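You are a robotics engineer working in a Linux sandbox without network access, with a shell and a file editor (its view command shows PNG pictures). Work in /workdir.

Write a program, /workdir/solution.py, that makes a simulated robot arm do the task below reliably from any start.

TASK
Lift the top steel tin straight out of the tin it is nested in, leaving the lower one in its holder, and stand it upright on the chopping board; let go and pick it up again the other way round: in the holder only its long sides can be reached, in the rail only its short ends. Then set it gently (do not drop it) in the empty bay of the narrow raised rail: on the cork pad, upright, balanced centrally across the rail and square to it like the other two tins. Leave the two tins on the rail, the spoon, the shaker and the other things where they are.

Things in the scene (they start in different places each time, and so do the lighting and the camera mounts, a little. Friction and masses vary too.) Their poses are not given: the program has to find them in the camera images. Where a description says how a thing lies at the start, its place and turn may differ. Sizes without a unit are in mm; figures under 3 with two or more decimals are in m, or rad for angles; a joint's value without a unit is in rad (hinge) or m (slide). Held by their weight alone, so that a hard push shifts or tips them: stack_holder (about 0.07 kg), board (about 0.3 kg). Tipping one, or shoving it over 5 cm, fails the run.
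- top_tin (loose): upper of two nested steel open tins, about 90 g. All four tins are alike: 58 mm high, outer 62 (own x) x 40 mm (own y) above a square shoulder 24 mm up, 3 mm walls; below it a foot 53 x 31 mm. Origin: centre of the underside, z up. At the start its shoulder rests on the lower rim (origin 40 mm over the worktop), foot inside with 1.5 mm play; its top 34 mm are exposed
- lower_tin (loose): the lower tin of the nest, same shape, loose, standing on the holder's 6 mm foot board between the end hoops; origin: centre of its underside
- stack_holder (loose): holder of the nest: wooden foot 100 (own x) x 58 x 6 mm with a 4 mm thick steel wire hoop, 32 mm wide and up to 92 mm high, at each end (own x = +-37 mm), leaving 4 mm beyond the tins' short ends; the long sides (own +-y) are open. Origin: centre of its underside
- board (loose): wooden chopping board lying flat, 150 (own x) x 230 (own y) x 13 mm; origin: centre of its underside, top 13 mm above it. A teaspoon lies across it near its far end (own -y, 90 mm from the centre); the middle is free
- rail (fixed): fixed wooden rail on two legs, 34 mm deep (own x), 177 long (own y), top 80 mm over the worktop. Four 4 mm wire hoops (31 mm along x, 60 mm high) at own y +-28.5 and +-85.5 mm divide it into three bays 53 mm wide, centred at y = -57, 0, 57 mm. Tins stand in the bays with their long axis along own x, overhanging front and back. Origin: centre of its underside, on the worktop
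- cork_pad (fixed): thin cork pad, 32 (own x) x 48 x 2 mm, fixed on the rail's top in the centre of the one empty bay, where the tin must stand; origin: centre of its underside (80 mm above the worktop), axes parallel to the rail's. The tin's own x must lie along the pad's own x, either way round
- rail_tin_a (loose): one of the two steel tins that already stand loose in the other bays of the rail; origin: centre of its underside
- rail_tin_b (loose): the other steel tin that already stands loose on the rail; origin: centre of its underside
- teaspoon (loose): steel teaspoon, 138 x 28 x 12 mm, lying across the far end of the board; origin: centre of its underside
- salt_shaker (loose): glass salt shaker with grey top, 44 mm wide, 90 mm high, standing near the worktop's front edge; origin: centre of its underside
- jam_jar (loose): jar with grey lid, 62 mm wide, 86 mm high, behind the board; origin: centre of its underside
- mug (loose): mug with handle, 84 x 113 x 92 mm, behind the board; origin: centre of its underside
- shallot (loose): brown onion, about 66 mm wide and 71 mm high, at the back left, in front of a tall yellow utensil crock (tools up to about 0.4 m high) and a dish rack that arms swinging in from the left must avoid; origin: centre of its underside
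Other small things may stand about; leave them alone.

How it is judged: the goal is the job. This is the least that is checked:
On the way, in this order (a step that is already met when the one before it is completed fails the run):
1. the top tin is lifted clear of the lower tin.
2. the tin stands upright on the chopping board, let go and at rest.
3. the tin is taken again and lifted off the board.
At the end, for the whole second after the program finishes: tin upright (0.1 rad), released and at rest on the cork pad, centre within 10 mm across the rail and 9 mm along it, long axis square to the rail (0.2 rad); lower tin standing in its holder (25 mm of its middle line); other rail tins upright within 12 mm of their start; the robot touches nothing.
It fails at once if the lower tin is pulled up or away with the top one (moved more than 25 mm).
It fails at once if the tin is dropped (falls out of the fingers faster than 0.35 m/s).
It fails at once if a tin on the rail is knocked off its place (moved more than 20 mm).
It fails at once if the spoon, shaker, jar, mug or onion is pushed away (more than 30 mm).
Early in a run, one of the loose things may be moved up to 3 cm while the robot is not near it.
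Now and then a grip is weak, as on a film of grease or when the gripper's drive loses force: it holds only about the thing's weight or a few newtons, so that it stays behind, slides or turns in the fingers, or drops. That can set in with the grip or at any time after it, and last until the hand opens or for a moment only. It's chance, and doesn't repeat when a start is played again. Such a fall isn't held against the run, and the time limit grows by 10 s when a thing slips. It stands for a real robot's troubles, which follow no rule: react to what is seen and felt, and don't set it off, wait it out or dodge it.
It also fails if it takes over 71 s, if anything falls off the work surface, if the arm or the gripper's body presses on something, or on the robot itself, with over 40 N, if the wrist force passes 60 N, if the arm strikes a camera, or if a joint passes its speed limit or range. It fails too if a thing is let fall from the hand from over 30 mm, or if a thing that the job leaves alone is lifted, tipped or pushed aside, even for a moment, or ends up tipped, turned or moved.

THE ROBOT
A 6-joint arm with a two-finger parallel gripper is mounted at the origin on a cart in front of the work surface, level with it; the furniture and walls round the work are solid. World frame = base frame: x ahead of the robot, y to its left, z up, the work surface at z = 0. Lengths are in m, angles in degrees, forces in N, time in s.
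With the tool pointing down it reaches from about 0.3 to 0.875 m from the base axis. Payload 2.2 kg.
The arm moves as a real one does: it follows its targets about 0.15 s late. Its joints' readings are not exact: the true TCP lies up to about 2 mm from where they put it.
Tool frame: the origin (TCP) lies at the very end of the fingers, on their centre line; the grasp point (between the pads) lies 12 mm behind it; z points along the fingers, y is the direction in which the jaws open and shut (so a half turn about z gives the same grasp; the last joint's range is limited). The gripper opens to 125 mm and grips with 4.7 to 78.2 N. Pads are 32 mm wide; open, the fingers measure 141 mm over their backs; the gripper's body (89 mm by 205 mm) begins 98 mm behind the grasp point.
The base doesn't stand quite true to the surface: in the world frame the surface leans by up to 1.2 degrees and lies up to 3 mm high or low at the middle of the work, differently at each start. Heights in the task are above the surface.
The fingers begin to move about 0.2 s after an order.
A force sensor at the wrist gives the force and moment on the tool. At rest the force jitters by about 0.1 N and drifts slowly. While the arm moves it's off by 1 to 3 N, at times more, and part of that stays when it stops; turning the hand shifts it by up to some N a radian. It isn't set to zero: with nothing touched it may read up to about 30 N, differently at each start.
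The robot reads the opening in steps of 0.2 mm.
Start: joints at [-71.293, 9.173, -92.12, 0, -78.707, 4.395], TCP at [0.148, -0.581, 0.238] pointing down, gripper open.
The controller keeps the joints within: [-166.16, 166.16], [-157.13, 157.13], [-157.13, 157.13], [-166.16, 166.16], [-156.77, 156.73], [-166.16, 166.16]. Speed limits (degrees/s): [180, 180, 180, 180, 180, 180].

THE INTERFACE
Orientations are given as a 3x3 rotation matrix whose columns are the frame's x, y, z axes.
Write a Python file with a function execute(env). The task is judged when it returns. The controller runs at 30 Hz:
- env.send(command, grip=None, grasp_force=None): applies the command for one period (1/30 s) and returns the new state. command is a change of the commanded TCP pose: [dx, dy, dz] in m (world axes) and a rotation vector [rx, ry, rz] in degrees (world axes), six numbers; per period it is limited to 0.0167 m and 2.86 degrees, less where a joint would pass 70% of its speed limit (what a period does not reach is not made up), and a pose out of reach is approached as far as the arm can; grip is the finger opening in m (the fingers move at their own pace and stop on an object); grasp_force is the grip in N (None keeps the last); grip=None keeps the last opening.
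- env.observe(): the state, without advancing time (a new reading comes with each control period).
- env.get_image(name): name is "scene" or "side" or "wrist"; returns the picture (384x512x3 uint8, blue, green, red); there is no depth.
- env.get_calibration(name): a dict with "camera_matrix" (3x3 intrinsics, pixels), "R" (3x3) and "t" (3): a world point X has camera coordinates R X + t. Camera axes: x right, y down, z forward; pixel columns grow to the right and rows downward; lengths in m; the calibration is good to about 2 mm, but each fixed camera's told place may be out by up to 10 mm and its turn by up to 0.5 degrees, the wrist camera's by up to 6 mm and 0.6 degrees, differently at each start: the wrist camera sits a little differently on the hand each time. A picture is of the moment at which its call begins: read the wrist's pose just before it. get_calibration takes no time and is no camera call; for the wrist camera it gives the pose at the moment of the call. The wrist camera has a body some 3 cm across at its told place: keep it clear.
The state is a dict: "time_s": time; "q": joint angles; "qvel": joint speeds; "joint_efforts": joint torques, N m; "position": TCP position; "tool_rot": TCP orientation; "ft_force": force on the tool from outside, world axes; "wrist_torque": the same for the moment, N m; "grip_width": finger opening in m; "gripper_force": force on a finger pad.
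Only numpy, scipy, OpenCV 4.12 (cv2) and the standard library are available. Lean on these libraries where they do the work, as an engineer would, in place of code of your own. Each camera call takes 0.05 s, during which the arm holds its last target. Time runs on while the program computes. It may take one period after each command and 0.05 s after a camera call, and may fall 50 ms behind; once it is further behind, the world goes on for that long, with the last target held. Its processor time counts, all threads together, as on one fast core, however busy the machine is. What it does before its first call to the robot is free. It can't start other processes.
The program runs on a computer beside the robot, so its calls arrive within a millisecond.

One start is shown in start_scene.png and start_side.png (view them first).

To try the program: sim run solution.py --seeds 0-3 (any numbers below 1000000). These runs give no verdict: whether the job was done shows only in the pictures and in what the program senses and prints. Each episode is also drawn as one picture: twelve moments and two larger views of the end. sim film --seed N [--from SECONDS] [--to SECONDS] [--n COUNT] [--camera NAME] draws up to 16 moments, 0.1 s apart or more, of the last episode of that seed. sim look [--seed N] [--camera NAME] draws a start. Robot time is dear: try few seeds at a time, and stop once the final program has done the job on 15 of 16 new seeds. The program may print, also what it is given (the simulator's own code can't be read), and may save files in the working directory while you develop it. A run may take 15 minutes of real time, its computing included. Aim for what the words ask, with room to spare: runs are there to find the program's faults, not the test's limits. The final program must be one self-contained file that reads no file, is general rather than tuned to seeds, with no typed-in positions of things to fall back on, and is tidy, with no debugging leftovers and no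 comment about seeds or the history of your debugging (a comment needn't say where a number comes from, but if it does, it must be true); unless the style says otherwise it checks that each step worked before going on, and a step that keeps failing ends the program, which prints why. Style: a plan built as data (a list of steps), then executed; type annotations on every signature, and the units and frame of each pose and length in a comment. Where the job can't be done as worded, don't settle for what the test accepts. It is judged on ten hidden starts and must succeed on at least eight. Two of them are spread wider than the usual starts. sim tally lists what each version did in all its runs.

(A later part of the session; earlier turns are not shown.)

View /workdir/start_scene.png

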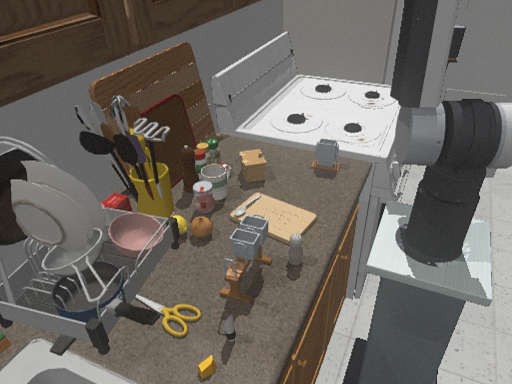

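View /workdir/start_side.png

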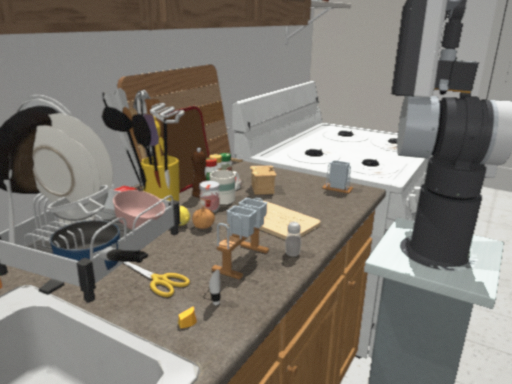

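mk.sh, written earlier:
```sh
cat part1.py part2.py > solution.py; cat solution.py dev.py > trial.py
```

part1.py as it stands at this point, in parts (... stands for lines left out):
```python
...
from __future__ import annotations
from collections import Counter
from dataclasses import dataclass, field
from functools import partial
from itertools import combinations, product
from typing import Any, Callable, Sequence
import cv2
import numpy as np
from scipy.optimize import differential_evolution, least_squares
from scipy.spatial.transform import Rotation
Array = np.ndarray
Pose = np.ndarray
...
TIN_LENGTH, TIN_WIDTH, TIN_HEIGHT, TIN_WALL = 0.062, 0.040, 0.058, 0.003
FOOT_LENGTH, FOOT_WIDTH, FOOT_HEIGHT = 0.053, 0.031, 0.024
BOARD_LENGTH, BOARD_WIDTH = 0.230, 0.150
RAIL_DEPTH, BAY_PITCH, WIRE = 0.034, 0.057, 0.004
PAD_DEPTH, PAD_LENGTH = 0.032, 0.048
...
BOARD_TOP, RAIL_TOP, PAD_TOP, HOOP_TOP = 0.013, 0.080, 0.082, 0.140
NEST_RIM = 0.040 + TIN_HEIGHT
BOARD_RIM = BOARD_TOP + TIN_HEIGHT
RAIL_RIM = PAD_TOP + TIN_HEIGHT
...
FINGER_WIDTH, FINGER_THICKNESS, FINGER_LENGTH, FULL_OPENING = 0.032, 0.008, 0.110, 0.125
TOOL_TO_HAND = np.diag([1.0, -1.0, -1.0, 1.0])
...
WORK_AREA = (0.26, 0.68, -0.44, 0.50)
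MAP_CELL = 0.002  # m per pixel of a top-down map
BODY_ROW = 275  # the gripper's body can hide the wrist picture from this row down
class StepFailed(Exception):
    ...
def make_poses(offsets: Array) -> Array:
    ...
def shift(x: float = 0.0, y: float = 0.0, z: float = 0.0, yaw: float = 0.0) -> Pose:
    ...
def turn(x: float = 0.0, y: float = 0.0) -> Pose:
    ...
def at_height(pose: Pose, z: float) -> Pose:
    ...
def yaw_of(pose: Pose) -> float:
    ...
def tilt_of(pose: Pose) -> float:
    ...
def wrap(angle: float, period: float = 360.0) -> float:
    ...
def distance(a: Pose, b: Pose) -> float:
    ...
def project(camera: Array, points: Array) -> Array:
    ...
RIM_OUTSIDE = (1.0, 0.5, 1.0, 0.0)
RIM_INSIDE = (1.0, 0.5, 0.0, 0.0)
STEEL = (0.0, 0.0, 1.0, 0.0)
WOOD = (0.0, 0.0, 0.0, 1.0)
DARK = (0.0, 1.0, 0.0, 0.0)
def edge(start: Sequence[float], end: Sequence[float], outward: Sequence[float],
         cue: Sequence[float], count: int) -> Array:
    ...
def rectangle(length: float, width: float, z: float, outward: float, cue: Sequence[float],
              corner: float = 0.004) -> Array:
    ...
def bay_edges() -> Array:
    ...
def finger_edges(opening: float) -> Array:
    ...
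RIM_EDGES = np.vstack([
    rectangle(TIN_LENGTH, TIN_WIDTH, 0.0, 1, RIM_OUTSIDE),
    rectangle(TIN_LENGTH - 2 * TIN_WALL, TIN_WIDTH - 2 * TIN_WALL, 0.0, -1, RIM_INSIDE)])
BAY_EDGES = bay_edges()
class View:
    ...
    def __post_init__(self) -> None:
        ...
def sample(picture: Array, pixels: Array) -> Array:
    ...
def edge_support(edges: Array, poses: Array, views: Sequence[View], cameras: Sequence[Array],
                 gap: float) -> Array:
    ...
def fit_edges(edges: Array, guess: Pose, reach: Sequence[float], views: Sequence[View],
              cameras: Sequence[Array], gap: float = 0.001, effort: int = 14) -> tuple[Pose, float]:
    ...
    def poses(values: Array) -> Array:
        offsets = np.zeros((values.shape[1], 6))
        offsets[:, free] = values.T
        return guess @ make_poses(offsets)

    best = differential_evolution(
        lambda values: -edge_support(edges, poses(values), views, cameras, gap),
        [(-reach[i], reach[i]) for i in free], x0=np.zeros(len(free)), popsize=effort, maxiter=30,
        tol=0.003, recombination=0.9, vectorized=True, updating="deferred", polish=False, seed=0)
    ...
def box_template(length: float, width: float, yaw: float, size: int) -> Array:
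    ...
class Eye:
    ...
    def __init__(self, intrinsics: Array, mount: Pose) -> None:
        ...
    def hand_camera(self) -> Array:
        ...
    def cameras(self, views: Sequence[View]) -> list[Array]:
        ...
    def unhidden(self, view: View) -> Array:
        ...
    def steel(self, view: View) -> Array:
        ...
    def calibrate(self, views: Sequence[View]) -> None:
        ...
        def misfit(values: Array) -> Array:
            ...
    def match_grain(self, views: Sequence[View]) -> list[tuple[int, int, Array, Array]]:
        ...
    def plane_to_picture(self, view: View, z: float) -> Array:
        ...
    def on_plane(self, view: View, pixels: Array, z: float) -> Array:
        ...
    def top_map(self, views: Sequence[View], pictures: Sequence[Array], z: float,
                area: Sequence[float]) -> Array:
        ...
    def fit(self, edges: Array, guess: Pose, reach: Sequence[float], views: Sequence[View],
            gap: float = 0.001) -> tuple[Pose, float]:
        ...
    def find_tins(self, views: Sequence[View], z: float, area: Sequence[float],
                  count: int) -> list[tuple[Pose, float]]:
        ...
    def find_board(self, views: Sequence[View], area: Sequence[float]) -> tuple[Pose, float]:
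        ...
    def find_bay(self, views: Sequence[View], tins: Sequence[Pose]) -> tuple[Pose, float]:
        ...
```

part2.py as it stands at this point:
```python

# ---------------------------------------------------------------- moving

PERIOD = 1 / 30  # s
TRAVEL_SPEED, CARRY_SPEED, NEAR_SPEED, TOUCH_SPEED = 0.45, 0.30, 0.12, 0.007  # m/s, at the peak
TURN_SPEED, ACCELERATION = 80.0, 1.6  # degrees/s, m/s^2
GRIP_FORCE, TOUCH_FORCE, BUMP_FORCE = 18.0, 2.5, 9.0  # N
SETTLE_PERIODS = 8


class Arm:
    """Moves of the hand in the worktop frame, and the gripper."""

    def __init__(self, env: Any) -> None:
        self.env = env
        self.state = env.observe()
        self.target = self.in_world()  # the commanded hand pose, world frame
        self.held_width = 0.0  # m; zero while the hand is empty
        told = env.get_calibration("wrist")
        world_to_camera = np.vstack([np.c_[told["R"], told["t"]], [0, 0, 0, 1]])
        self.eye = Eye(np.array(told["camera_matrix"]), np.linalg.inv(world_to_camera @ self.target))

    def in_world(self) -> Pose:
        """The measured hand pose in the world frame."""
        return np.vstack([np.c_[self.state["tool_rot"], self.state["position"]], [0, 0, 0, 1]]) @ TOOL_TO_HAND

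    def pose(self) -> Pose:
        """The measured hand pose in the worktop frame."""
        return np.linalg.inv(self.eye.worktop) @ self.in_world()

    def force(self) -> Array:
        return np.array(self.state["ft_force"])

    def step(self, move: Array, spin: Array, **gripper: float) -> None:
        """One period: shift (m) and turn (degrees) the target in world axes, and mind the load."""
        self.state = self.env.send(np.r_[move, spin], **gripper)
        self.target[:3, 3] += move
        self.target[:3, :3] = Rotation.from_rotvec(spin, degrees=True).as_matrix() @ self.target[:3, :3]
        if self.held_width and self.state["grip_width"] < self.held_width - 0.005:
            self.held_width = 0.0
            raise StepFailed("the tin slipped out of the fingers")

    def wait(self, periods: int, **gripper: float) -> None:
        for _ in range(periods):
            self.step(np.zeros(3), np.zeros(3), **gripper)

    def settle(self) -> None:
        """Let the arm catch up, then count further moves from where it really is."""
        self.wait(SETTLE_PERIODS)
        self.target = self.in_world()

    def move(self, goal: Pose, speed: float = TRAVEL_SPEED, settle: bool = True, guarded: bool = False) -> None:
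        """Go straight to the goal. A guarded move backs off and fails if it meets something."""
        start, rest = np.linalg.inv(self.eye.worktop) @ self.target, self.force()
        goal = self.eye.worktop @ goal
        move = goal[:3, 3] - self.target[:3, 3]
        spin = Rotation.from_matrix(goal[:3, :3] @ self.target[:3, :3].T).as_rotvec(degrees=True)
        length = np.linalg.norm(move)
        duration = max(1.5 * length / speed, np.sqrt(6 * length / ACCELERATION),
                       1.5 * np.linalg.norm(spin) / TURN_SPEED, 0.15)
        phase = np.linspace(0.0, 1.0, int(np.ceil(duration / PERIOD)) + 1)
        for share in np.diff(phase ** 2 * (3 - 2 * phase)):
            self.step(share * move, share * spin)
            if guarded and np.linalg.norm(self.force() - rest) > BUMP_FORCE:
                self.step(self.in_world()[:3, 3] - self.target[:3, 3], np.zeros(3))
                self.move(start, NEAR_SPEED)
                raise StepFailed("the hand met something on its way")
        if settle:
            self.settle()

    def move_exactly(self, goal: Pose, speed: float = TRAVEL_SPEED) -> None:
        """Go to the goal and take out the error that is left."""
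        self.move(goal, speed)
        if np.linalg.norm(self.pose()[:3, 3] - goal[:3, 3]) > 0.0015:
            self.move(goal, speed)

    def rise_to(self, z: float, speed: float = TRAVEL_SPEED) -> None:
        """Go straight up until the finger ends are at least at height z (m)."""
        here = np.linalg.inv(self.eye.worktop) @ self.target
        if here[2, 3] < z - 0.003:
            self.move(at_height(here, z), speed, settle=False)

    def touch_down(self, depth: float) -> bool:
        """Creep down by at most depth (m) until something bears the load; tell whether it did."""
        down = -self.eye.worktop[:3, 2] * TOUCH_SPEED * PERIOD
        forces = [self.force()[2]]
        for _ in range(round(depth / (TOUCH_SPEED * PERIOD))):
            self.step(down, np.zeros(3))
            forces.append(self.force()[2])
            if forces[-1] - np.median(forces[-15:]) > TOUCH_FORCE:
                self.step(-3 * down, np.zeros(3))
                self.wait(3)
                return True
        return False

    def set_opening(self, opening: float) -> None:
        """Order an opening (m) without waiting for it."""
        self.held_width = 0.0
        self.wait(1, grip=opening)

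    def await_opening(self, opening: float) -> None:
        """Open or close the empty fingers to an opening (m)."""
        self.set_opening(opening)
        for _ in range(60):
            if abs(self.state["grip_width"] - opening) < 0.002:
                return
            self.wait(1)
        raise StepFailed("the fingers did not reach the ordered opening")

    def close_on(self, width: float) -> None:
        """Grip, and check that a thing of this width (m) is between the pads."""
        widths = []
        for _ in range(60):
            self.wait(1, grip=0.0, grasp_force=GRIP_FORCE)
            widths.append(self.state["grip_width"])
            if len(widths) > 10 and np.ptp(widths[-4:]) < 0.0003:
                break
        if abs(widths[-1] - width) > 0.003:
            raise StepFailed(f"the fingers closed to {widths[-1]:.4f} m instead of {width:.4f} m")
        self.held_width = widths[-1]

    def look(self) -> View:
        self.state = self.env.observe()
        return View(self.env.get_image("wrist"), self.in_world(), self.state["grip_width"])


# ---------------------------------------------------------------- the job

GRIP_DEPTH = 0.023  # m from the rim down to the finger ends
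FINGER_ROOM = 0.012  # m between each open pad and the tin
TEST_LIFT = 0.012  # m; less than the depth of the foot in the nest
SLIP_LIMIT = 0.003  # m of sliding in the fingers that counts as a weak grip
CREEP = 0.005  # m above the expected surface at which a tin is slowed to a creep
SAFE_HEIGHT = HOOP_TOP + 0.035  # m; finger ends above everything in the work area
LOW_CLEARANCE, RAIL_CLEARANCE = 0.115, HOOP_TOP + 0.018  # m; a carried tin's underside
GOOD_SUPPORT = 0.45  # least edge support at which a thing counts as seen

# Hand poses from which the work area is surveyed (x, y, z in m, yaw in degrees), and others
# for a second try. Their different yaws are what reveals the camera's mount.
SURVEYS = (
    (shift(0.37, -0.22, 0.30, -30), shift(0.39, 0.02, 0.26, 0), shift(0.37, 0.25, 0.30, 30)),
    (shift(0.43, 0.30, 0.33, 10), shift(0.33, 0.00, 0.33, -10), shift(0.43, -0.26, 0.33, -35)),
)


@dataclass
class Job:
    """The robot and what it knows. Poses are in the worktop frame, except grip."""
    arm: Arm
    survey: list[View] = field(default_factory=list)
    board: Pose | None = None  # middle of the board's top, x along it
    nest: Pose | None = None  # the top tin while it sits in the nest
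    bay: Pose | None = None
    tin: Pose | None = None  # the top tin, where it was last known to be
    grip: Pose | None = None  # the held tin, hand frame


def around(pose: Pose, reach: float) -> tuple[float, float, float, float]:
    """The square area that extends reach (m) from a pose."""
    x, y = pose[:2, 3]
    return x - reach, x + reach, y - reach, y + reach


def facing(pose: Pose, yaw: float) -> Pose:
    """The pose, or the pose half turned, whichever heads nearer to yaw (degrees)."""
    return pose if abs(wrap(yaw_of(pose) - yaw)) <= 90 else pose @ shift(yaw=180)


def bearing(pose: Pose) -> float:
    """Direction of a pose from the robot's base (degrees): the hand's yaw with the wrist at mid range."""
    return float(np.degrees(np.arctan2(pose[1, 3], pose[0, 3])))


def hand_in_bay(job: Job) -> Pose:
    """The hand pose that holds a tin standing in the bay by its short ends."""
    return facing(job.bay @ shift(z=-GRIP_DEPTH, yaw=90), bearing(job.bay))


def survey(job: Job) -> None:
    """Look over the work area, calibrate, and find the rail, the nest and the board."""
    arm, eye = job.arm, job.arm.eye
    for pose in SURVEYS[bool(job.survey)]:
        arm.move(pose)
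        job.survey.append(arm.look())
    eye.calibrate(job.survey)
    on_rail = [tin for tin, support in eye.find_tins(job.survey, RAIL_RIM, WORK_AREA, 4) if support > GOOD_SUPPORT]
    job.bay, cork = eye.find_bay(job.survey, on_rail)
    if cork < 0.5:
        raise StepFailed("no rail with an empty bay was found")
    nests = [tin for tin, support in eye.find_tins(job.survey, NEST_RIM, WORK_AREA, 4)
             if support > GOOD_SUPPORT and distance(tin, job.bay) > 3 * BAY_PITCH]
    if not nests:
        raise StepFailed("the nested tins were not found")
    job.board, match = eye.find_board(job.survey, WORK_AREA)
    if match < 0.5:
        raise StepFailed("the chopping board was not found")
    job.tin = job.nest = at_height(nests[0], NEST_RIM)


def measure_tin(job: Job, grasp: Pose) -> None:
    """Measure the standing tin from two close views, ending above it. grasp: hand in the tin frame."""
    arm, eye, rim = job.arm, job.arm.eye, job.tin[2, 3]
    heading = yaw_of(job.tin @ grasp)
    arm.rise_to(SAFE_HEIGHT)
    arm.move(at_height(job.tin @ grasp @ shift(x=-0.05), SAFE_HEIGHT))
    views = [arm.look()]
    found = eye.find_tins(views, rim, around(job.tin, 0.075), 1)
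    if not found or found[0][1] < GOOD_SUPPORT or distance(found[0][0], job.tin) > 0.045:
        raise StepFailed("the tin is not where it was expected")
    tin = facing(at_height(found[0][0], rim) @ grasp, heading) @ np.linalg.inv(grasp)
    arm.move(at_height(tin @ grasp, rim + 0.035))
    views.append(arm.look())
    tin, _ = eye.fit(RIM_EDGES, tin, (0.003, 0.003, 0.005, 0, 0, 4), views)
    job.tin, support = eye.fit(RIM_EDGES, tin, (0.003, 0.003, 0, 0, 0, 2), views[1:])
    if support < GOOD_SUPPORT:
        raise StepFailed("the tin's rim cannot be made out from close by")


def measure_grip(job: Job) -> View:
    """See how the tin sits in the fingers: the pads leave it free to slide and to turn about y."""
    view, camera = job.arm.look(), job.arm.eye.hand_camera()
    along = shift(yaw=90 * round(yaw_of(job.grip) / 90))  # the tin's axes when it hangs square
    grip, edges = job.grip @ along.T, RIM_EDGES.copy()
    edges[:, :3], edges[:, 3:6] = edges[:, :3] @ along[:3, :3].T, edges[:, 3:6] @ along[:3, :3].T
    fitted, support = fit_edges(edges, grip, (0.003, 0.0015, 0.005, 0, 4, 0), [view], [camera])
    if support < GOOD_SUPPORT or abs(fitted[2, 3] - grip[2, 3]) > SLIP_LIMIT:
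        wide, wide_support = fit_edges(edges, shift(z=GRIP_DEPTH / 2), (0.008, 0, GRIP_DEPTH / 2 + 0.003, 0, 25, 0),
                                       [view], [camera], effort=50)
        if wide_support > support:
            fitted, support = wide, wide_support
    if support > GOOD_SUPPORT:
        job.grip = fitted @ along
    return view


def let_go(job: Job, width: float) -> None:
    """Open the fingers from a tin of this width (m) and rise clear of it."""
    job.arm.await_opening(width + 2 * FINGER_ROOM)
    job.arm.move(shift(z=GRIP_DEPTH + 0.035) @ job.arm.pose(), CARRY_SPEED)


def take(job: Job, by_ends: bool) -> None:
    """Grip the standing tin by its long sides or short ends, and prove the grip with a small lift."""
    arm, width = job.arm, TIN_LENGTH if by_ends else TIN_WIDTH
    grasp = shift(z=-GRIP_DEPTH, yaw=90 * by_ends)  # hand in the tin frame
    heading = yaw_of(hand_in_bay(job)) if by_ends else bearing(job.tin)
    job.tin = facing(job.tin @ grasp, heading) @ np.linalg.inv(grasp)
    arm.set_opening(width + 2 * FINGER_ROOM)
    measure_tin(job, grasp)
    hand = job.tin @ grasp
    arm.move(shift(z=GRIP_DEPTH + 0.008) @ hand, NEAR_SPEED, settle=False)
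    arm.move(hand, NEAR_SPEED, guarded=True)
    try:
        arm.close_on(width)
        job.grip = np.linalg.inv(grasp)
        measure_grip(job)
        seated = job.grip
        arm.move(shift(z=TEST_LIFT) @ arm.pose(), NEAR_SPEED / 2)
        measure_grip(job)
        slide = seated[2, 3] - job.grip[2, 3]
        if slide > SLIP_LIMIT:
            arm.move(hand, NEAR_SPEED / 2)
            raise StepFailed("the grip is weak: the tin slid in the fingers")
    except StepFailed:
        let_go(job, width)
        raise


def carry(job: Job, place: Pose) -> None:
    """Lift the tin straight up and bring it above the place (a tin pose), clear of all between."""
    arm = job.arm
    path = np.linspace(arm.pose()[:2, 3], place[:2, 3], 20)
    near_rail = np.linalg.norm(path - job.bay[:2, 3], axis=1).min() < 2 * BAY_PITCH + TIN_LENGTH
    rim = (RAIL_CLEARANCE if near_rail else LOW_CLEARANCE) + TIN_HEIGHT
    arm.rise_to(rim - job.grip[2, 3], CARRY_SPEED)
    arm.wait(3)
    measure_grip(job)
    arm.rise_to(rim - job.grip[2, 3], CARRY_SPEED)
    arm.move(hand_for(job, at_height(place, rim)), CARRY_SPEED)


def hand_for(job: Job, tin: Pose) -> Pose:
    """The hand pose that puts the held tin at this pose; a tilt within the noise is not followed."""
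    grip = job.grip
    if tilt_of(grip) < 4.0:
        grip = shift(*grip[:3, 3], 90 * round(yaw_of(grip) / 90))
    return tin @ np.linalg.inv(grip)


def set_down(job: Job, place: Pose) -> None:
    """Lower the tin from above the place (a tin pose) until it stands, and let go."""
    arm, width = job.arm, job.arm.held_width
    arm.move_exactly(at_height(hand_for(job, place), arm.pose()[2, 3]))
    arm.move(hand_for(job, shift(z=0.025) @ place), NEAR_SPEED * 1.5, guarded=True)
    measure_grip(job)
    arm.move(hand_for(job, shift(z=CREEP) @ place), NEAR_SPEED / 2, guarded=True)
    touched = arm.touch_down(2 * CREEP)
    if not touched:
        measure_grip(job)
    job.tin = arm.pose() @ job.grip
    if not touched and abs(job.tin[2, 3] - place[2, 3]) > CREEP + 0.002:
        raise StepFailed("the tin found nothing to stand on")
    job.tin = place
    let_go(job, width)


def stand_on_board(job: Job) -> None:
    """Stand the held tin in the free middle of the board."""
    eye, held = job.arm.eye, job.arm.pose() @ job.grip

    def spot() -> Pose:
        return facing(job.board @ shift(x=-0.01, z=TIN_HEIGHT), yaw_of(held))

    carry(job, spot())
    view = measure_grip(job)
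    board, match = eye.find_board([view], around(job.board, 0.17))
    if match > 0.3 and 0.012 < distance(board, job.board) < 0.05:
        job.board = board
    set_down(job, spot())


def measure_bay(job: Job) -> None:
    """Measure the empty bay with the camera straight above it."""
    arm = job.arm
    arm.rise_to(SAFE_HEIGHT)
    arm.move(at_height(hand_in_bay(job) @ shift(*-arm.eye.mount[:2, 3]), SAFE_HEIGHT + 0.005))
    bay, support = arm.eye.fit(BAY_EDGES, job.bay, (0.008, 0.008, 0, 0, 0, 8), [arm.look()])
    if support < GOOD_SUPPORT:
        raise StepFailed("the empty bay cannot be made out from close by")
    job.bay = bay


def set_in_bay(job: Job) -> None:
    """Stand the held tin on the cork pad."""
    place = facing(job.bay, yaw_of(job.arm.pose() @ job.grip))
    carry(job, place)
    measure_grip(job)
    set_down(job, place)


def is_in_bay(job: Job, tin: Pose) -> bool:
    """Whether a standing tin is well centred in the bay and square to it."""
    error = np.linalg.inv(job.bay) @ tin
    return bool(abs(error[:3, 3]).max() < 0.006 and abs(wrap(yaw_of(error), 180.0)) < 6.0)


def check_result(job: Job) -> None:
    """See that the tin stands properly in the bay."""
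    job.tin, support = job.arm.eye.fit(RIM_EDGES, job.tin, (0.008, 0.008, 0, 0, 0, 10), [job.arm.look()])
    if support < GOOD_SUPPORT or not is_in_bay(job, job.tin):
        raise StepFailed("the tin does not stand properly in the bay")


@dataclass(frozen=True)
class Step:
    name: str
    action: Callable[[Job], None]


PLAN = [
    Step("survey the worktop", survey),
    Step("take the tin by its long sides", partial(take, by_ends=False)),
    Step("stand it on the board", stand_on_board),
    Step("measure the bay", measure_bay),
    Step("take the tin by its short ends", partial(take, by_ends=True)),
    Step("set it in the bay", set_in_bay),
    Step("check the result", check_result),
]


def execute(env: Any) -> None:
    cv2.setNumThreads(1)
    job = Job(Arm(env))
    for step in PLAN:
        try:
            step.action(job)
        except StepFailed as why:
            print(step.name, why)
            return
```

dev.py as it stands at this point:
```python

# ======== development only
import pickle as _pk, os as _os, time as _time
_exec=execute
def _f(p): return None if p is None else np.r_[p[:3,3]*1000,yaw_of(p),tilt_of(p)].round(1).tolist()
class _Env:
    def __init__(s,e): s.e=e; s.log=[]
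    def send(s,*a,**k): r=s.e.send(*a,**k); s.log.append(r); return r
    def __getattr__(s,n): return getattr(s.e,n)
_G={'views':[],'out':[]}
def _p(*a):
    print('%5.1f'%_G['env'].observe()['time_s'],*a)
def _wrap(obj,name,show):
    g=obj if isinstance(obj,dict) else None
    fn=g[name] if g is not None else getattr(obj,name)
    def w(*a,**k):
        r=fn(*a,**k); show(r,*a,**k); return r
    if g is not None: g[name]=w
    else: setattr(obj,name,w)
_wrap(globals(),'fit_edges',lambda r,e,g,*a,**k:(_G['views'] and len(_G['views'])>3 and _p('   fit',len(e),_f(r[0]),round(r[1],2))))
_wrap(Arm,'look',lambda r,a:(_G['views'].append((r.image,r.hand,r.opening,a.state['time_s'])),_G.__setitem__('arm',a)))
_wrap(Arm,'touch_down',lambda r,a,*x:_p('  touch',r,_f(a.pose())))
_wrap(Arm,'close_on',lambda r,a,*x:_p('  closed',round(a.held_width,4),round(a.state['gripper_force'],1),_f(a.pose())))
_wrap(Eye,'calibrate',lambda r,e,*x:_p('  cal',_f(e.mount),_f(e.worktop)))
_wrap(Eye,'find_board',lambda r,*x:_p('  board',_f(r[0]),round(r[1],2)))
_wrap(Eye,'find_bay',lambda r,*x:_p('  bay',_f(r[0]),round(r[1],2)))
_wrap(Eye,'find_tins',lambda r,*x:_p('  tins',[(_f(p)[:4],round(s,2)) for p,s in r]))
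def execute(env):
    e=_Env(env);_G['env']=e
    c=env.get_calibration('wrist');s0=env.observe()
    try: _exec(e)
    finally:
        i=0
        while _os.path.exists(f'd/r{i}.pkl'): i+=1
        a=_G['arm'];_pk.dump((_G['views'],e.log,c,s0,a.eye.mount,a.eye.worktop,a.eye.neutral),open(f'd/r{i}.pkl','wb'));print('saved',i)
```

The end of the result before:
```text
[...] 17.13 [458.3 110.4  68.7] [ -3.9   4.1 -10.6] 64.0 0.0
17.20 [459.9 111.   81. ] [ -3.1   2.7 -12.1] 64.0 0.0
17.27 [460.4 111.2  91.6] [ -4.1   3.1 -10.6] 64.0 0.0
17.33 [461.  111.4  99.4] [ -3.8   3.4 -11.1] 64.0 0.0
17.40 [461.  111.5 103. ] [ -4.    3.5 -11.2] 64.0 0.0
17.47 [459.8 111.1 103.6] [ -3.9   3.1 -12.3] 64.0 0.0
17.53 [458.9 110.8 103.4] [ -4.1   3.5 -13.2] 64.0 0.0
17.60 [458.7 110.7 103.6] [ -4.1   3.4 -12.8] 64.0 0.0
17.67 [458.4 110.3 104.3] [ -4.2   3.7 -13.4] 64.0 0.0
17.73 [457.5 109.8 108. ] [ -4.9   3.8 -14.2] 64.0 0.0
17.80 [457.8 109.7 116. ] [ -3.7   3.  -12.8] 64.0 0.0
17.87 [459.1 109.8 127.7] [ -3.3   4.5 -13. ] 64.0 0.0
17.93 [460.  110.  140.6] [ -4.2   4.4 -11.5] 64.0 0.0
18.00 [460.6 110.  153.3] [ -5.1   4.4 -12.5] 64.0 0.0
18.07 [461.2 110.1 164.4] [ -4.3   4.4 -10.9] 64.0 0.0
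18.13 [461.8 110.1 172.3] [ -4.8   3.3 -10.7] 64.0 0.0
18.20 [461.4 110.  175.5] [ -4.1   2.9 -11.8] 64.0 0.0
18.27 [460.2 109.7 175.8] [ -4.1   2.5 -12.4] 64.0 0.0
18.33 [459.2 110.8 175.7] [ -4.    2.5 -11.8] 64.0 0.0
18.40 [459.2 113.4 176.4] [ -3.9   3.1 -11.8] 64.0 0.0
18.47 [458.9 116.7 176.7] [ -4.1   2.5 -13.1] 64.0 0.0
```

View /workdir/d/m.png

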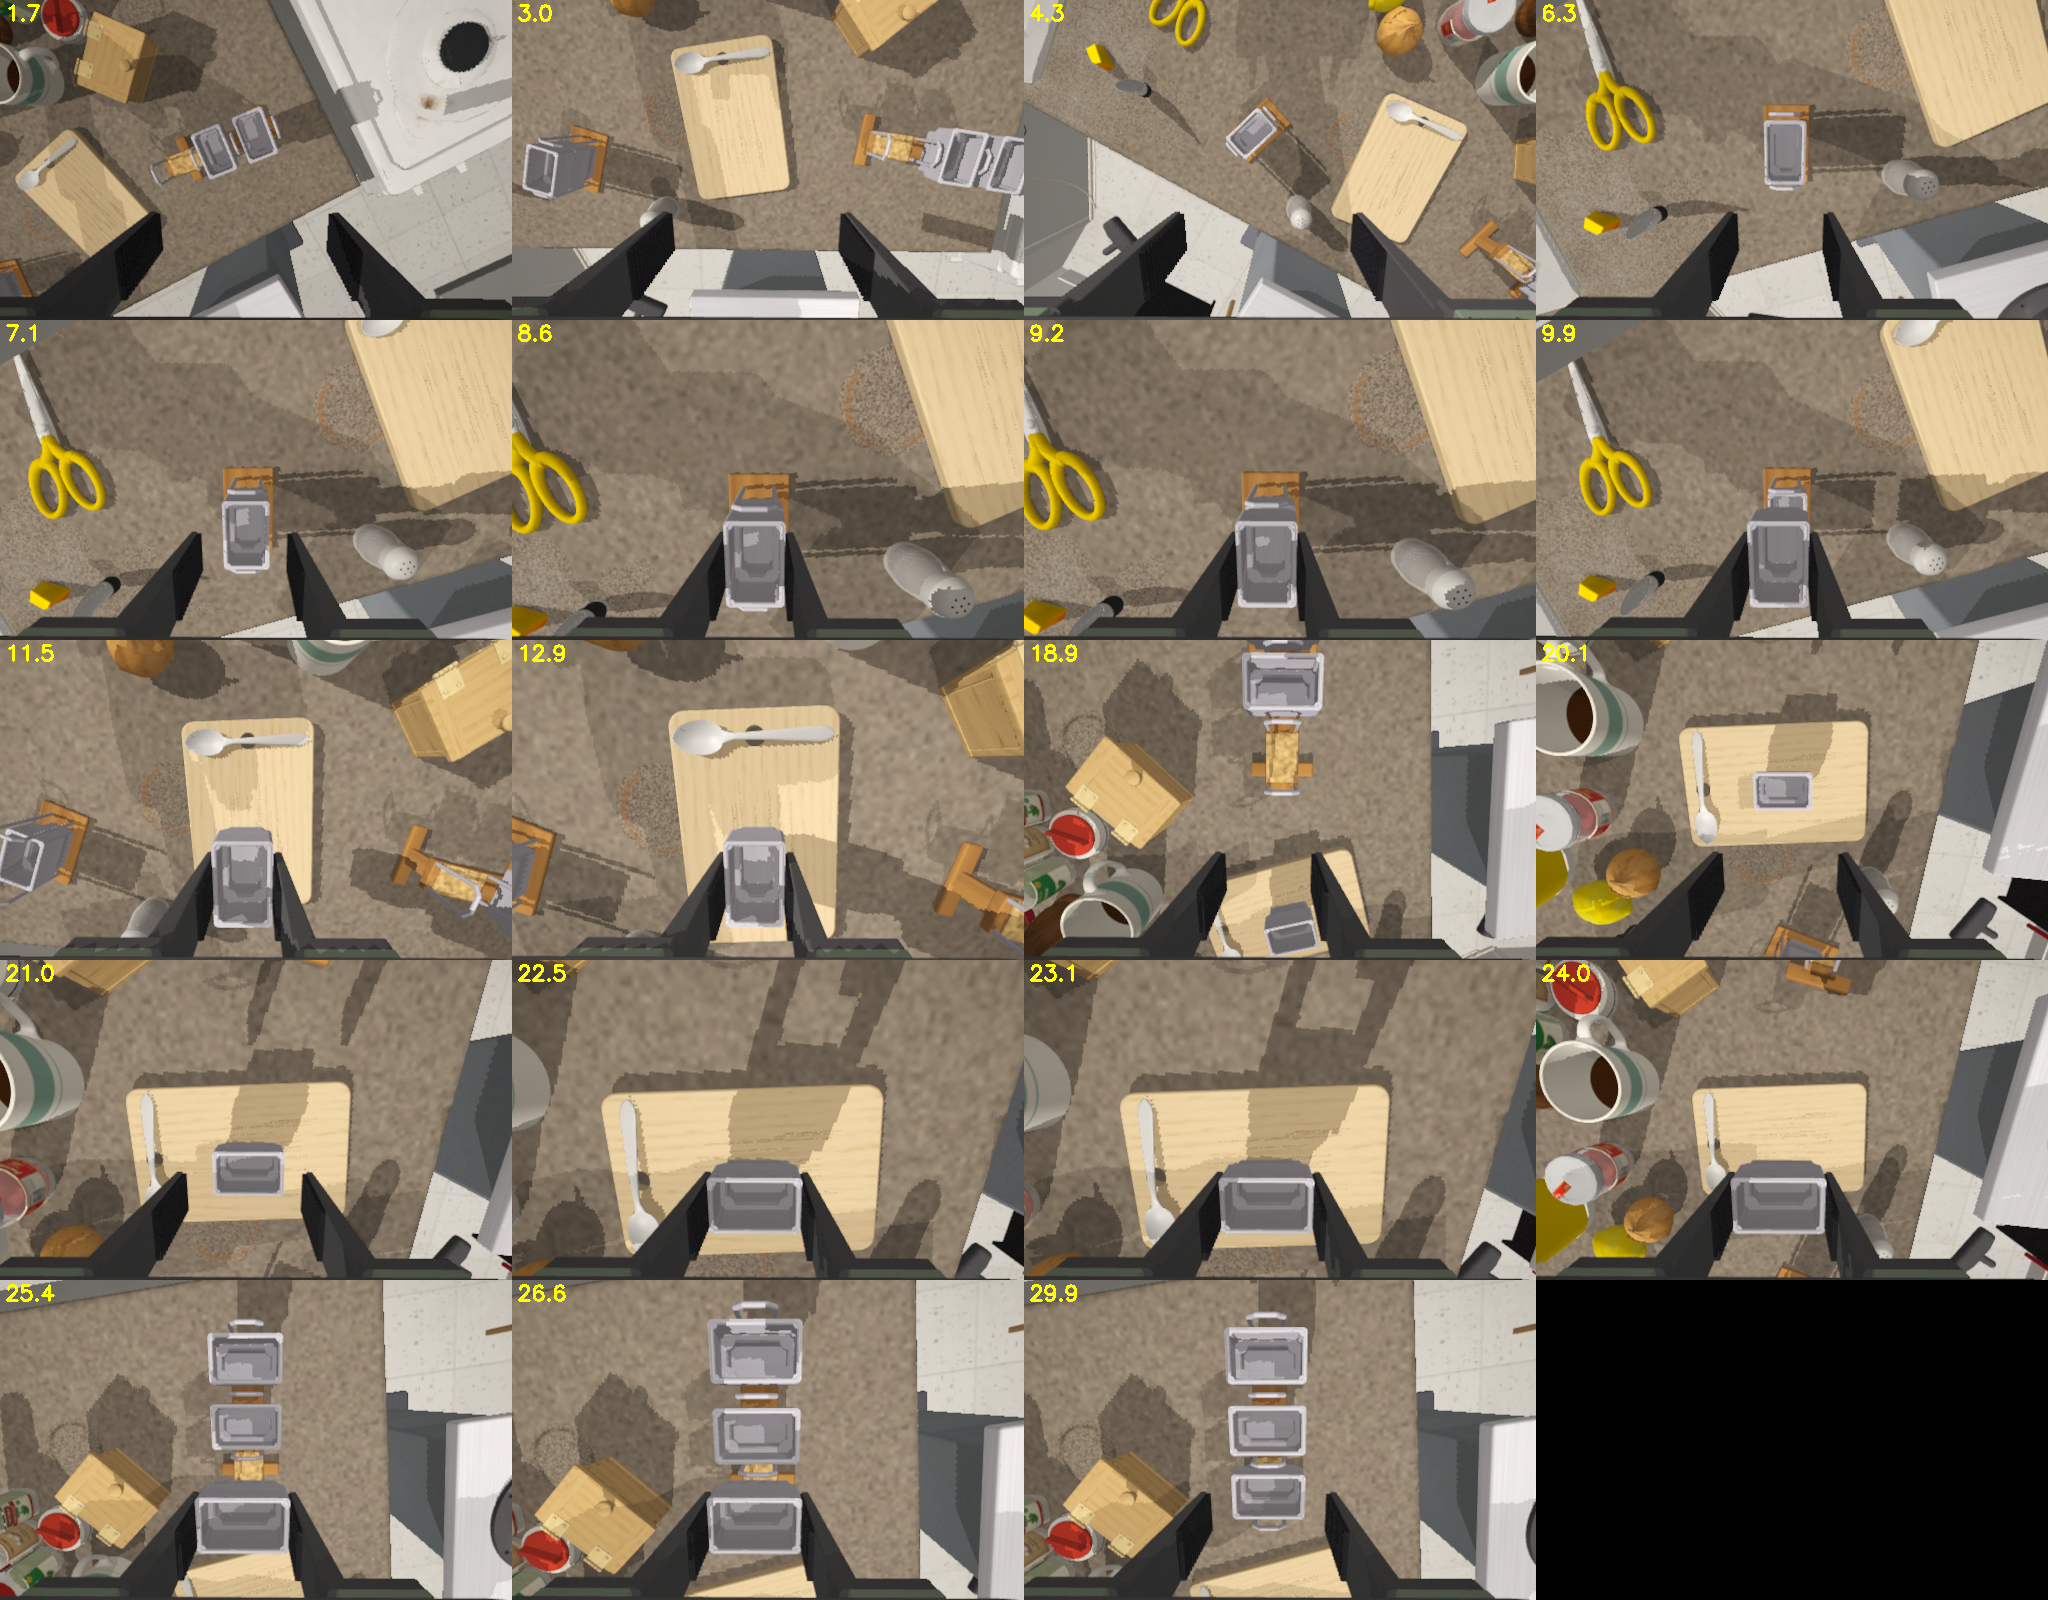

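```bash
cd /workdir; python3 - <<'E'
s=open('part1.py').read()
s=s.replace("maxiter=30,\n        tol=0.003","maxiter=45,\n        tol=0.001")
open('part1.py','w').write(s)
s=open('part2.py').read()
s=s.replace("TURN_SPEED, ACCELERATION = 80.0, 1.6  # degrees/s, m/s^2","TURN_SPEED = 80.0  # degrees/s\nRAMP = 0.3  # s; acceleration is at most speed / RAMP, as brisk moves sway the hand sideways")
s=s.replace("np.sqrt(6 * length / ACCELERATION)","np.sqrt(6 * length * RAMP / speed)")
s=s.replace("job.arm.move(shift(z=GRIP_DEPTH + 0.035) @ job.arm.pose(), CARRY_SPEED)","job.arm.move(shift(z=GRIP_DEPTH + 0.035) @ job.arm.pose(), NEAR_SPEED)")
s=s.replace("""        seated = job.grip
        arm.move(shift(z=TEST_LIFT) @ arm.pose(), NEAR_SPEED / 2)
        measure_grip(job)
        slide = seated[2, 3] - job.grip[2, 3]
        if slide > SLIP_LIMIT:
            arm.move(hand, NEAR_SPEED / 2)
            raise StepFailed("the grip is weak: the tin slid in the fingers")
""","""        seated = job.grip
        arm.move(shift(z=TEST_LIFT) @ hand, SLOW_SPEED)
        measure_grip(job)
        if has_slipped(job, seated):
            arm.move(hand, SLOW_SPEED)
            raise StepFailed("the grip is weak: the tin slid in the fingers")
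        arm.move(shift(z=FOOT_HEIGHT + 0.006) @ hand, SLOW_SPEED, settle=False)
""")
s=s.replace("TRAVEL_SPEED, CARRY_SPEED, NEAR_SPEED, TOUCH_SPEED = 0.45, 0.30, 0.12, 0.007","TRAVEL_SPEED, CARRY_SPEED, NEAR_SPEED, SLOW_SPEED, TOUCH_SPEED = 0.45, 0.30, 0.12, 0.05, 0.007")
s=s.replace("NEAR_SPEED / 2","SLOW_SPEED")
s=s.replace('''def let_go(''','''def has_slipped(job: Job, earlier: Pose) -> bool:
    """Whether the rim has moved in the wrist picture since the earlier grip (hand frame)."""
    pixels = project(job.arm.eye.hand_camera(), np.array([earlier[:3, 3], job.grip[:3, 3]]))
    return bool(np.linalg.norm(pixels[1] - pixels[0]) > SLIP_PIXELS)


def let_go(''')
s=s.replace("CREEP = ","SLIP_PIXELS = 1.5  # the same, as seen by the wrist camera\nCREEP = ")
s=s[:s.index("def execute")]+'''def execute(env: Any) -> None:
    cv2.setNumThreads(1)
    job = Job(Arm(env))
    for step in PLAN:
        for attempt in range(3):
            try:
                step.action(job)
                break
            except StepFailed as why:
                print(step.name, why)
                if not step.name.startswith("take"):
                    job.arm.wait(20); job.arm.rise_to(0.26); job.arm.settle(); job.arm.look()
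                    return
'''
open('part2.py','w').write(s)
E
sed -i "s/_p('   fit',len(e)/len(e)!=0 and _p('   fit',len(e)/" dev.py
sh mk.sh; sim run trial.py --seeds 10-19 > o1.txt; grep -v "fit 84" o1.txt | cut -c1-200
```

```text
seed 10: ran (36.75 s, 1.0 s of it while the program computed)
  peaks (forces smoothed over 0.04 s; joint_speed as a share of its limit): {'wrist_N': 5.42, 'joint_speed': 0.35}
  printed:
      4.7   cal [84.6, -13.8, 203.1, -90.1, 165.3] [0.0, 0.0, 4.6, 0.0, 0.9]
      4.9   tins [([492.6, -262.8, 140.0, 9.8], 0.79), ([502.3, -319.3, 137.2, 8.7], 0.76), ([491.0, 358.0, 136.0, -2.3], 0.63), ([280.4, 450.3, 136.3, -89.1], 0.31)]
      4.9   bay [483.1, -206.8, 140.0, 9.7, 0.0] 1.0
      5.2   tins [([492.7, 367.7, 98.5, -2.7], 0.74), ([513.2, -325.4, 99.2, 9.6], 0.61), ([494.2, -265.6, 99.9, 9.2], 0.47), ([261.5, -112.8, 95.6, -89.9], 0.25)]
      5.3   board [478.0, -2.0, 13.0, -6.0, 0.0] 0.85
      6.6   tins [([493.5, 368.8, 98.5, -1.9], 0.75)]
      9.5   closed 0.04 18.0 [494.3, 368.5, 75.9, -2.5, 0.0]
     14.3   board [478.0, -2.0, 13.0, 0.0, 0.0] 0.58
     17.8   touch True [468.7, -0.5, 48.4, -6.0, 0.0]
     21.6    fit 80 [485.8, -206.1, 140.0, 8.3, 0.0] 0.7
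     22.8   tins [([468.0, -0.4, 72.0, -6.0], 0.81)]
     25.8   closed 0.0619 18.0 [467.5, -1.0, 47.4, -95.8, 0.0]
     33.8   touch True [485.7, -207.3, 116.4, -81.7, 0.0]
    saved 4
seed 11: ran (38.56 s, 0.97 s of it while the program computed)
  peaks (forces smoothed over 0.04 s; joint_speed as a share of its limit): {'wrist_N': 5.94, 'joint_speed': 0.39}
  printed:
      4.7   cal [85.3, -10.0, 202.9, -89.9, 165.4] [0.0, 0.0, -8.8, 0.0, 0.6]
      4.9   tins [([449.9, 249.0, 137.4, -10.8], 0.84), ([460.3, 304.1, 140.5, -9.7], 0.78), ([410.5, -281.9, 136.0, -15.2], 0.7), ([286.4, 446.6, 143.6, -88.9], 0.34)]
      4.9   bay [439.1, 192.5, 140.0, -10.8, 0.0] 1.0
      5.2   tins [([410.9, -282.0, 97.4, -14.9], 0.79), ([458.8, 309.9, 100.8, -11.9], 0.52), ([447.7, 251.2, 99.6, -10.0], 0.48), ([262.8, -336.0, 94.3, -87.7], 0.34)]
      5.3   board [468.0, 44.0, 13.0, -12.0, 0.0] 0.85
      7.5   tins [([411.0, -282.6, 96.6, -14.9], 0.83)]
     10.4   closed 0.04 18.0 [411.6, -282.1, 73.5, -15.3, 0.0]
     15.2   board [468.0, 46.0, 13.0, -12.0, 0.0] 0.59
     19.4   touch True [459.0, 45.7, 46.8, -12.0, 0.0]
     23.6    fit 80 [439.6, 192.1, 140.0, -10.0, 0.0] 0.71
     24.6   tins [([459.4, 44.5, 70.6, -11.9], 0.79)]
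     27.6   closed 0.0619 18.0 [459.0, 44.8, 46.4, 78.2, 0.0]
     35.6   touch True [439.8, 192.5, 115.5, 80.0, 0.0]
    saved 5
seed 12: ran (37.74 s, 0.96 s of it while the program computed)
  peaks (forces smoothed over 0.04 s; joint_speed as a share of its limit): {'wrist_N': 5.57, 'joint_speed': 0.49}
  printed:
      4.6   cal [78.9, -10.1, 196.2, -89.7, 165.4] [0.0, 0.0, -8.2, 0.0, 0.9]
      4.8   tins [([396.6, -234.3, 137.9, 5.7], 0.82), ([402.5, -290.1, 143.7, 5.2], 0.73), ([465.4, 352.7, 141.6, -21.1], 0.71), ([285.9, 440.6, 144.0, -91.6], 0.33)]
      4.8   bay [390.7, -177.2, 140.0, 6.0, 0.0] 1.0
      5.1   tins [([462.3, 355.9, 97.7, -18.8], 0.68), ([394.4, -226.8, 94.4, 4.7], 0.51), ([394.6, -289.0, 96.9, 5.2], 0.48), ([262.8, -375.7, 94.1, -6.4], 0.27)]
      5.3   board [430.0, 134.0, 13.0, 0.0, 0.0] 0.89
      6.6   tins [([466.3, 366.6, 98.9, -18.7], 0.84)]
      9.5   closed 0.04 18.0 [466.1, 366.8, 74.3, -19.1, 0.0]
     13.6   board [432.0, 136.0, 13.0, 0.0, 0.0] 0.59
     17.8   touch True [419.9, 133.7, 47.1, -0.0, 0.0]
     21.8    fit 80 [392.9, -177.2, 140.0, 3.6, 0.0] 0.71
     23.2   tins [([420.5, 134.7, 71.0, 0.0], 0.83)]
     26.2   closed 0.0621 18.0 [419.9, 133.4, 46.6, -89.7, 0.1]
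     34.8   touch True [392.7, -178.7, 115.6, -86.4, 0.0]
    saved 2
seed 13: ran (36.95 s, 0.97 s of it while the program computed)
  peaks (forces smoothed over 0.04 s; joint_speed as a share of its limit): {'wrist_N': 6.22, 'joint_speed': 0.43}
  printed:
      4.6   cal [82.1, -8.1, 198.0, -89.9, 165.0] [0.0, 0.0, 3.0, 0.0, 0.7]
      4.9   tins [([439.5, -232.1, 137.3, 2.6], 0.81), ([442.0, -289.1, 137.3, 3.0], 0.77), ([279.6, 450.9, 136.5, -89.2], 0.31), ([269.7, 495.1, 136.1, 2.5], 0.21)]
      4.9   bay [437.1, -175.2, 140.0, 2.5, 0.0] 0.99
      5.1   tins [([382.5, 268.0, 98.1, -6.1], 0.76), ([440.2, -293.2, 94.2, 1.8], 0.65), ([437.5, -225.9, 94.2, 2.7], 0.53), ([263.1, -131.1, 94.1, -94.3], 0.2)]
      5.3   board [430.0, -2.0, 13.0, -6.0, 0.0] 0.85
      6.4   tins [([382.9, 268.7, 99.4, -6.5], 0.73)]
      9.3   closed 0.04 18.0 [383.5, 268.6, 75.7, -6.2, 0.0]
     13.8   board [432.0, -2.0, 13.0, -6.0, 0.0] 0.59
     18.0   touch True [421.0, -1.0, 48.5, -6.0, 0.0]
     21.9    fit 80 [438.2, -174.5, 140.0, 3.7, 0.0] 0.7
     23.0   tins [([420.9, -1.4, 73.7, -5.9], 0.77)]
     26.0   closed 0.0621 18.0 [420.3, -1.0, 47.0, -95.8, 0.1]
     34.0   touch True [438.1, -174.8, 116.0, -86.3, 0.0]
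    saved 3
seed 14: ran (37.95 s, 0.93 s of it while the program computed)
  peaks (forces smoothed over 0.04 s; joint_speed as a share of its limit): {'wrist_N': 2.87, 'joint_speed': 0.35}
  printed:
      4.6   cal [83.9, -8.5, 200.2, -89.9, 165.3] [0.0, 0.0, -6.7, 0.0, 0.7]
      4.9   tins [([452.8, 250.4, 137.9, 11.6], 0.79), ([430.5, 361.5, 140.6, 11.2], 0.64), ([283.5, 448.2, 136.2, -87.9], 0.32), ([285.1, 497.9, 136.0, -96.7], 0.22)]
      4.9   bay [441.7, 305.9, 140.0, 11.3, 0.0] 0.99
      5.2   tins [([429.5, -187.8, 97.9, -8.2], 0.75), ([433.3, 362.5, 97.8, 13.3], 0.47), ([454.1, 245.7, 94.1, 16.2], 0.45), ([267.7, -136.4, 101.6, -87.2], 0.23)]
      5.3   board [438.0, 18.0, 13.0, 0.0, 0.0] 0.85
      7.1   tins [([429.8, -188.1, 99.8, -8.6], 0.7)]
     10.1   closed 0.04 18.0 [430.5, -187.5, 74.9, -8.3, 0.0]
     14.1   board [440.0, 18.0, 13.0, 0.0, 0.0] 0.57
     18.0   touch True [428.9, 17.9, 48.1, -0.0, 0.0]
     22.3    fit 80 [442.2, 305.9, 140.0, 10.8, 0.0] 0.76
     23.7   tins [([429.0, 17.9, 73.8, 0.8], 0.63)]
     26.6   closed 0.0621 18.0 [428.6, 17.2, 47.5, 89.7, 0.0]
     35.0   touch True [442.2, 306.0, 117.1, 100.8, 0.0]
    saved 6
seed 15: ran (37.03 s, 0.88 s of it while the program computed)
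  peaks (forces smoothed over 0.04 s; joint_speed as a share of its limit): {'wrist_N': 7.51, 'joint_speed': 0.43}
  printed:
      4.6   cal [78.9, -15.5, 198.2, -89.9, 165.9] [0.0, 0.0, -7.7, -0.0, 0.9]
      4.8   tins [([401.9, -201.9, 137.6, -12.8], 0.83), ([389.7, -257.0, 138.2, -12.7], 0.81), ([283.4, 448.8, 137.9, -88.8], 0.31), ([266.4, -357.8, 136.0, 6.8], 0.22)]
      4.8   bay [414.2, -146.0, 140.0, -12.4, 0.0] 0.91
      5.1   tins [([361.6, 236.3, 97.5, -7.8], 0.74), ([389.7, -260.0, 100.7, -12.4], 0.52), ([402.9, -197.1, 101.6, -12.0], 0.5), ([263.7, -134.5, 98.2, -94.5], 0.26)]
      5.2   board [454.0, -4.0, 13.0, 0.0, 0.0] 0.86
      6.3   tins [([361.9, 236.7, 97.4, -8.6], 0.83)]
      9.2   closed 0.04 18.0 [362.8, 236.5, 74.2, -8.4, 0.0]
     13.7   board [456.0, -4.0, 13.0, 0.0, 0.0] 0.6
     17.6   touch True [444.4, -3.9, 47.1, -0.0, 0.0]
     22.0    fit 80 [415.9, -145.2, 140.0, -13.0, 0.0] 0.69
     23.0   tins [([443.9, -3.3, 70.9, -0.0], 0.79)]
     26.0   closed 0.0619 18.0 [443.4, -3.4, 47.5, -89.8, 0.0]
     34.1   touch True [415.6, -145.5, 116.4, -103.0, 0.0]
    saved 8
seed 16: ran (47.63 s, 0.88 s of it while the program computed)
  peaks (forces smoothed over 0.04 s; joint_speed as a share of its limit): {'wrist_N': 5.29, 'joint_speed': 0.35}
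  printed:
      4.6   cal [84.0, -12.0, 198.4, -89.9, 165.5] [0.0, 0.0, 2.2, -0.0, 0.5]
      4.8   tins [([482.0, 286.9, 138.4, -4.4], 0.8), ([451.6, -321.0, 139.5, -8.8], 0.77), ([486.2, 343.9, 137.3, -4.5], 0.76), ([284.3, 442.0, 142.8, -91.0], 0.32)]
      4.8   bay [490.4, 400.7, 140.0, -4.2, 0.0] 0.85
      5.1   tins [([457.6, -328.2, 97.6, -7.4], 0.75), ([487.4, 354.3, 94.0, -5.4], 0.59), ([482.5, 289.7, 100.0, -4.0], 0.52), ([262.8, -134.0, 94.0, -88.5], 0.22)]
      5.2   board [428.0, -10.0, 13.0, -6.0, 0.0] 0.87
      7.5   tins [([458.0, -328.3, 98.2, -8.2], 0.87)]
     10.5   closed 0.04 18.0 [459.0, -327.9, 74.1, -7.8, 0.0]
    take the tin by its long sides the grip is weak: the tin slid in the fingers
     15.2   tins [([457.8, -328.5, 96.3, -7.0], 0.86)]
     18.2   closed 0.04 18.0 [458.8, -328.2, 73.9, -8.2, 0.0]
     22.7   board [430.0, -10.0, 13.0, -6.0, 0.0] 0.59
     26.9   touch True [418.5, -9.0, 46.7, -6.0, 0.0]
     31.1    fit 80 [490.7, 400.4, 140.0, -3.8, 0.0] 0.68
     32.7   tins [([418.1, -10.3, 69.4, -5.6], 0.77)]
     35.7   closed 0.0619 18.0 [417.9, -9.8, 45.0, 84.1, 0.0]
     44.7   touch True [490.9, 399.8, 113.5, 86.1, 0.0]
    saved 9
seed 17: ran (37.73 s, 1.02 s of it while the program computed)
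  peaks (forces smoothed over 0.04 s; joint_speed as a share of its limit): {'wrist_N': 6.61, 'joint_speed': 0.38}
  printed:
      4.7   cal [77.5, -11.7, 196.3, -89.6, 165.4] [0.0, 0.0, -5.6, -0.0, 0.9]
      5.0   tins [([456.2, -214.4, 138.0, 3.9], 0.8), ([459.4, -271.2, 143.7, 4.1], 0.77), ([284.5, 447.1, 143.4, -91.7], 0.32), ([272.1, 491.8, 143.2, 22.0], 0.3)]
      5.0   bay [462.7, -328.2, 140.0, 3.3, 0.0] 1.0
      5.2   tins [([446.3, 231.6, 97.2, -12.2], 0.79), ([460.1, -274.9, 99.7, 3.3], 0.53), ([455.0, -216.4, 99.7, 6.5], 0.52), ([263.7, -121.0, 100.9, -91.1], 0.21)]
      5.4   board [438.0, 42.0, 13.0, 6.0, 0.0] 0.85
      6.5   tins [([446.8, 231.8, 99.1, -12.3], 0.81)]
      9.4   closed 0.04 18.0 [447.7, 232.1, 74.8, -11.3, 0.0]
     13.4   board [440.0, 44.0, 13.0, 6.0, 0.0] 0.55
     17.3   touch True [428.6, 41.1, 47.6, 6.0, 0.0]
     21.5    fit 80 [465.7, -327.8, 140.0, 4.4, 0.0] 0.72
     23.0   tins [([428.5, 41.1, 72.4, 6.3], 0.77)]
     26.0   closed 0.0619 18.0 [428.1, 41.0, 47.9, -84.3, 0.0]
     34.8   touch True [465.3, -328.6, 117.1, -85.6, 0.0]
    saved 7
seed 18: ran (36.95 s, 0.97 s of it while the program computed)
  peaks (forces smoothed over 0.04 s; joint_speed as a share of its limit): {'wrist_N': 5.88, 'joint_speed': 0.36}
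  printed:
      4.6   cal [84.2, -9.3, 196.5, -89.6, 165.4] [0.0, 0.0, -10.1, -0.0, 1.0]
      4.9   tins [([387.7, 255.0, 137.7, -3.4], 0.73), ([391.5, 311.3, 139.8, -2.9], 0.71), ([286.4, 447.0, 136.1, -89.9], 0.32), ([288.1, 494.5, 143.5, -92.2], 0.24)]
      4.9   bay [383.8, 197.8, 140.0, -3.9, 0.0] 1.0
      5.2   tins [([419.3, -168.5, 98.4, -15.8], 0.7), ([390.7, 312.1, 95.0, -4.0], 0.44), ([387.2, 256.6, 98.4, -4.8], 0.42), ([264.0, -375.9, 94.7, -2.0], 0.22)]
      5.3   board [432.0, 42.0, 13.0, 6.0, 0.0] 0.86
      7.1   tins [([419.8, -168.8, 100.3, -15.8], 0.72)]
      9.9   closed 0.04 18.0 [420.3, -168.9, 76.2, -16.0, 0.0]
     14.2   board [434.0, 42.0, 13.0, 6.0, 0.0] 0.61
     18.0   touch True [422.6, 40.9, 49.1, 6.0, 0.0]
     21.9    fit 80 [385.0, 197.1, 140.0, -2.3, 0.0] 0.71
     23.1   tins [([422.2, 40.1, 73.5, 6.4], 0.74)]
     26.1   closed 0.0619 18.0 [421.8, 40.2, 47.7, 96.1, 0.1]
     34.0   touch True [384.9, 197.7, 118.9, 87.7, 0.0]
    saved 10
seed 19: ran (37.48 s, 0.93 s of it while the program computed)
  peaks (forces smoothed over 0.04 s; joint_speed as a share of its limit): {'wrist_N': 6.16, 'joint_speed': 0.52}
  printed:
      4.6   cal [83.5, -12.9, 200.7, -89.5, 165.0] [0.0, 0.0, -8.8, -0.0, 0.9]
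      4.8   tins [([517.1, -333.8, 138.4, 0.0], 0.75), ([515.3, -277.3, 139.5, 1.7], 0.74), ([392.5, 337.4, 139.4, -19.1], 0.66), ([287.8, 444.6, 143.0, -89.6], 0.32)]
      4.8   bay [513.6, -220.1, 140.0, 1.8, 0.0] 1.0
      5.1   tins [([381.6, 345.7, 97.7, -20.0], 0.64), ([517.9, -335.0, 94.0, 1.6], 0.6), ([517.1, -280.2, 99.0, 2.1], 0.47), ([265.4, -135.0, 99.0, -89.4], 0.26)]
      5.2   board [458.0, 2.0, 13.0, 12.0, 0.0] 0.87
      6.6   tins [([381.7, 347.1, 96.1, -19.7], 0.76)]
      9.4   closed 0.04 18.0 [382.5, 346.8, 74.5, -19.8, 0.0]
     14.2   board [460.0, 0.0, 13.0, 12.0, 0.0] 0.6
     17.8   touch True [448.1, -0.0, 47.5, 12.0, 0.0]
     22.1    fit 80 [516.5, -219.3, 140.0, 1.2, 0.0] 0.69
     23.4   tins [([448.4, -0.3, 74.2, 11.6], 0.76)]
     26.4   closed 0.0619 18.0 [448.3, -0.3, 48.2, -77.9, 0.1]
     34.6   touch True [516.3, -220.6, 117.5, -88.7, 0.0]
    saved 11
seed 10 drawn, picture: /workdir/pics/film_18_10.png
seed 11 drawn, picture: /workdir/pics/film_18_11.png
seed 12 drawn, picture: /workdir/pics/film_18_12.png
seed 13 drawn, picture: /workdir/pics/film_18_13.png
seed 14 drawn, picture: /workdir/pics/film_18_14.png
seed 15 drawn, picture: /workdir/pics/film_18_15.png
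seed 16 drawn, picture: /workdir/pics/film_18_16.png
seed 17 drawn, picture: /workdir/pics/film_18_17.png
seed 18 drawn, picture: /workdir/pics/film_18_18.png
seed 19 drawn, picture: /workdir/pics/film_18_19.png
10 run
```

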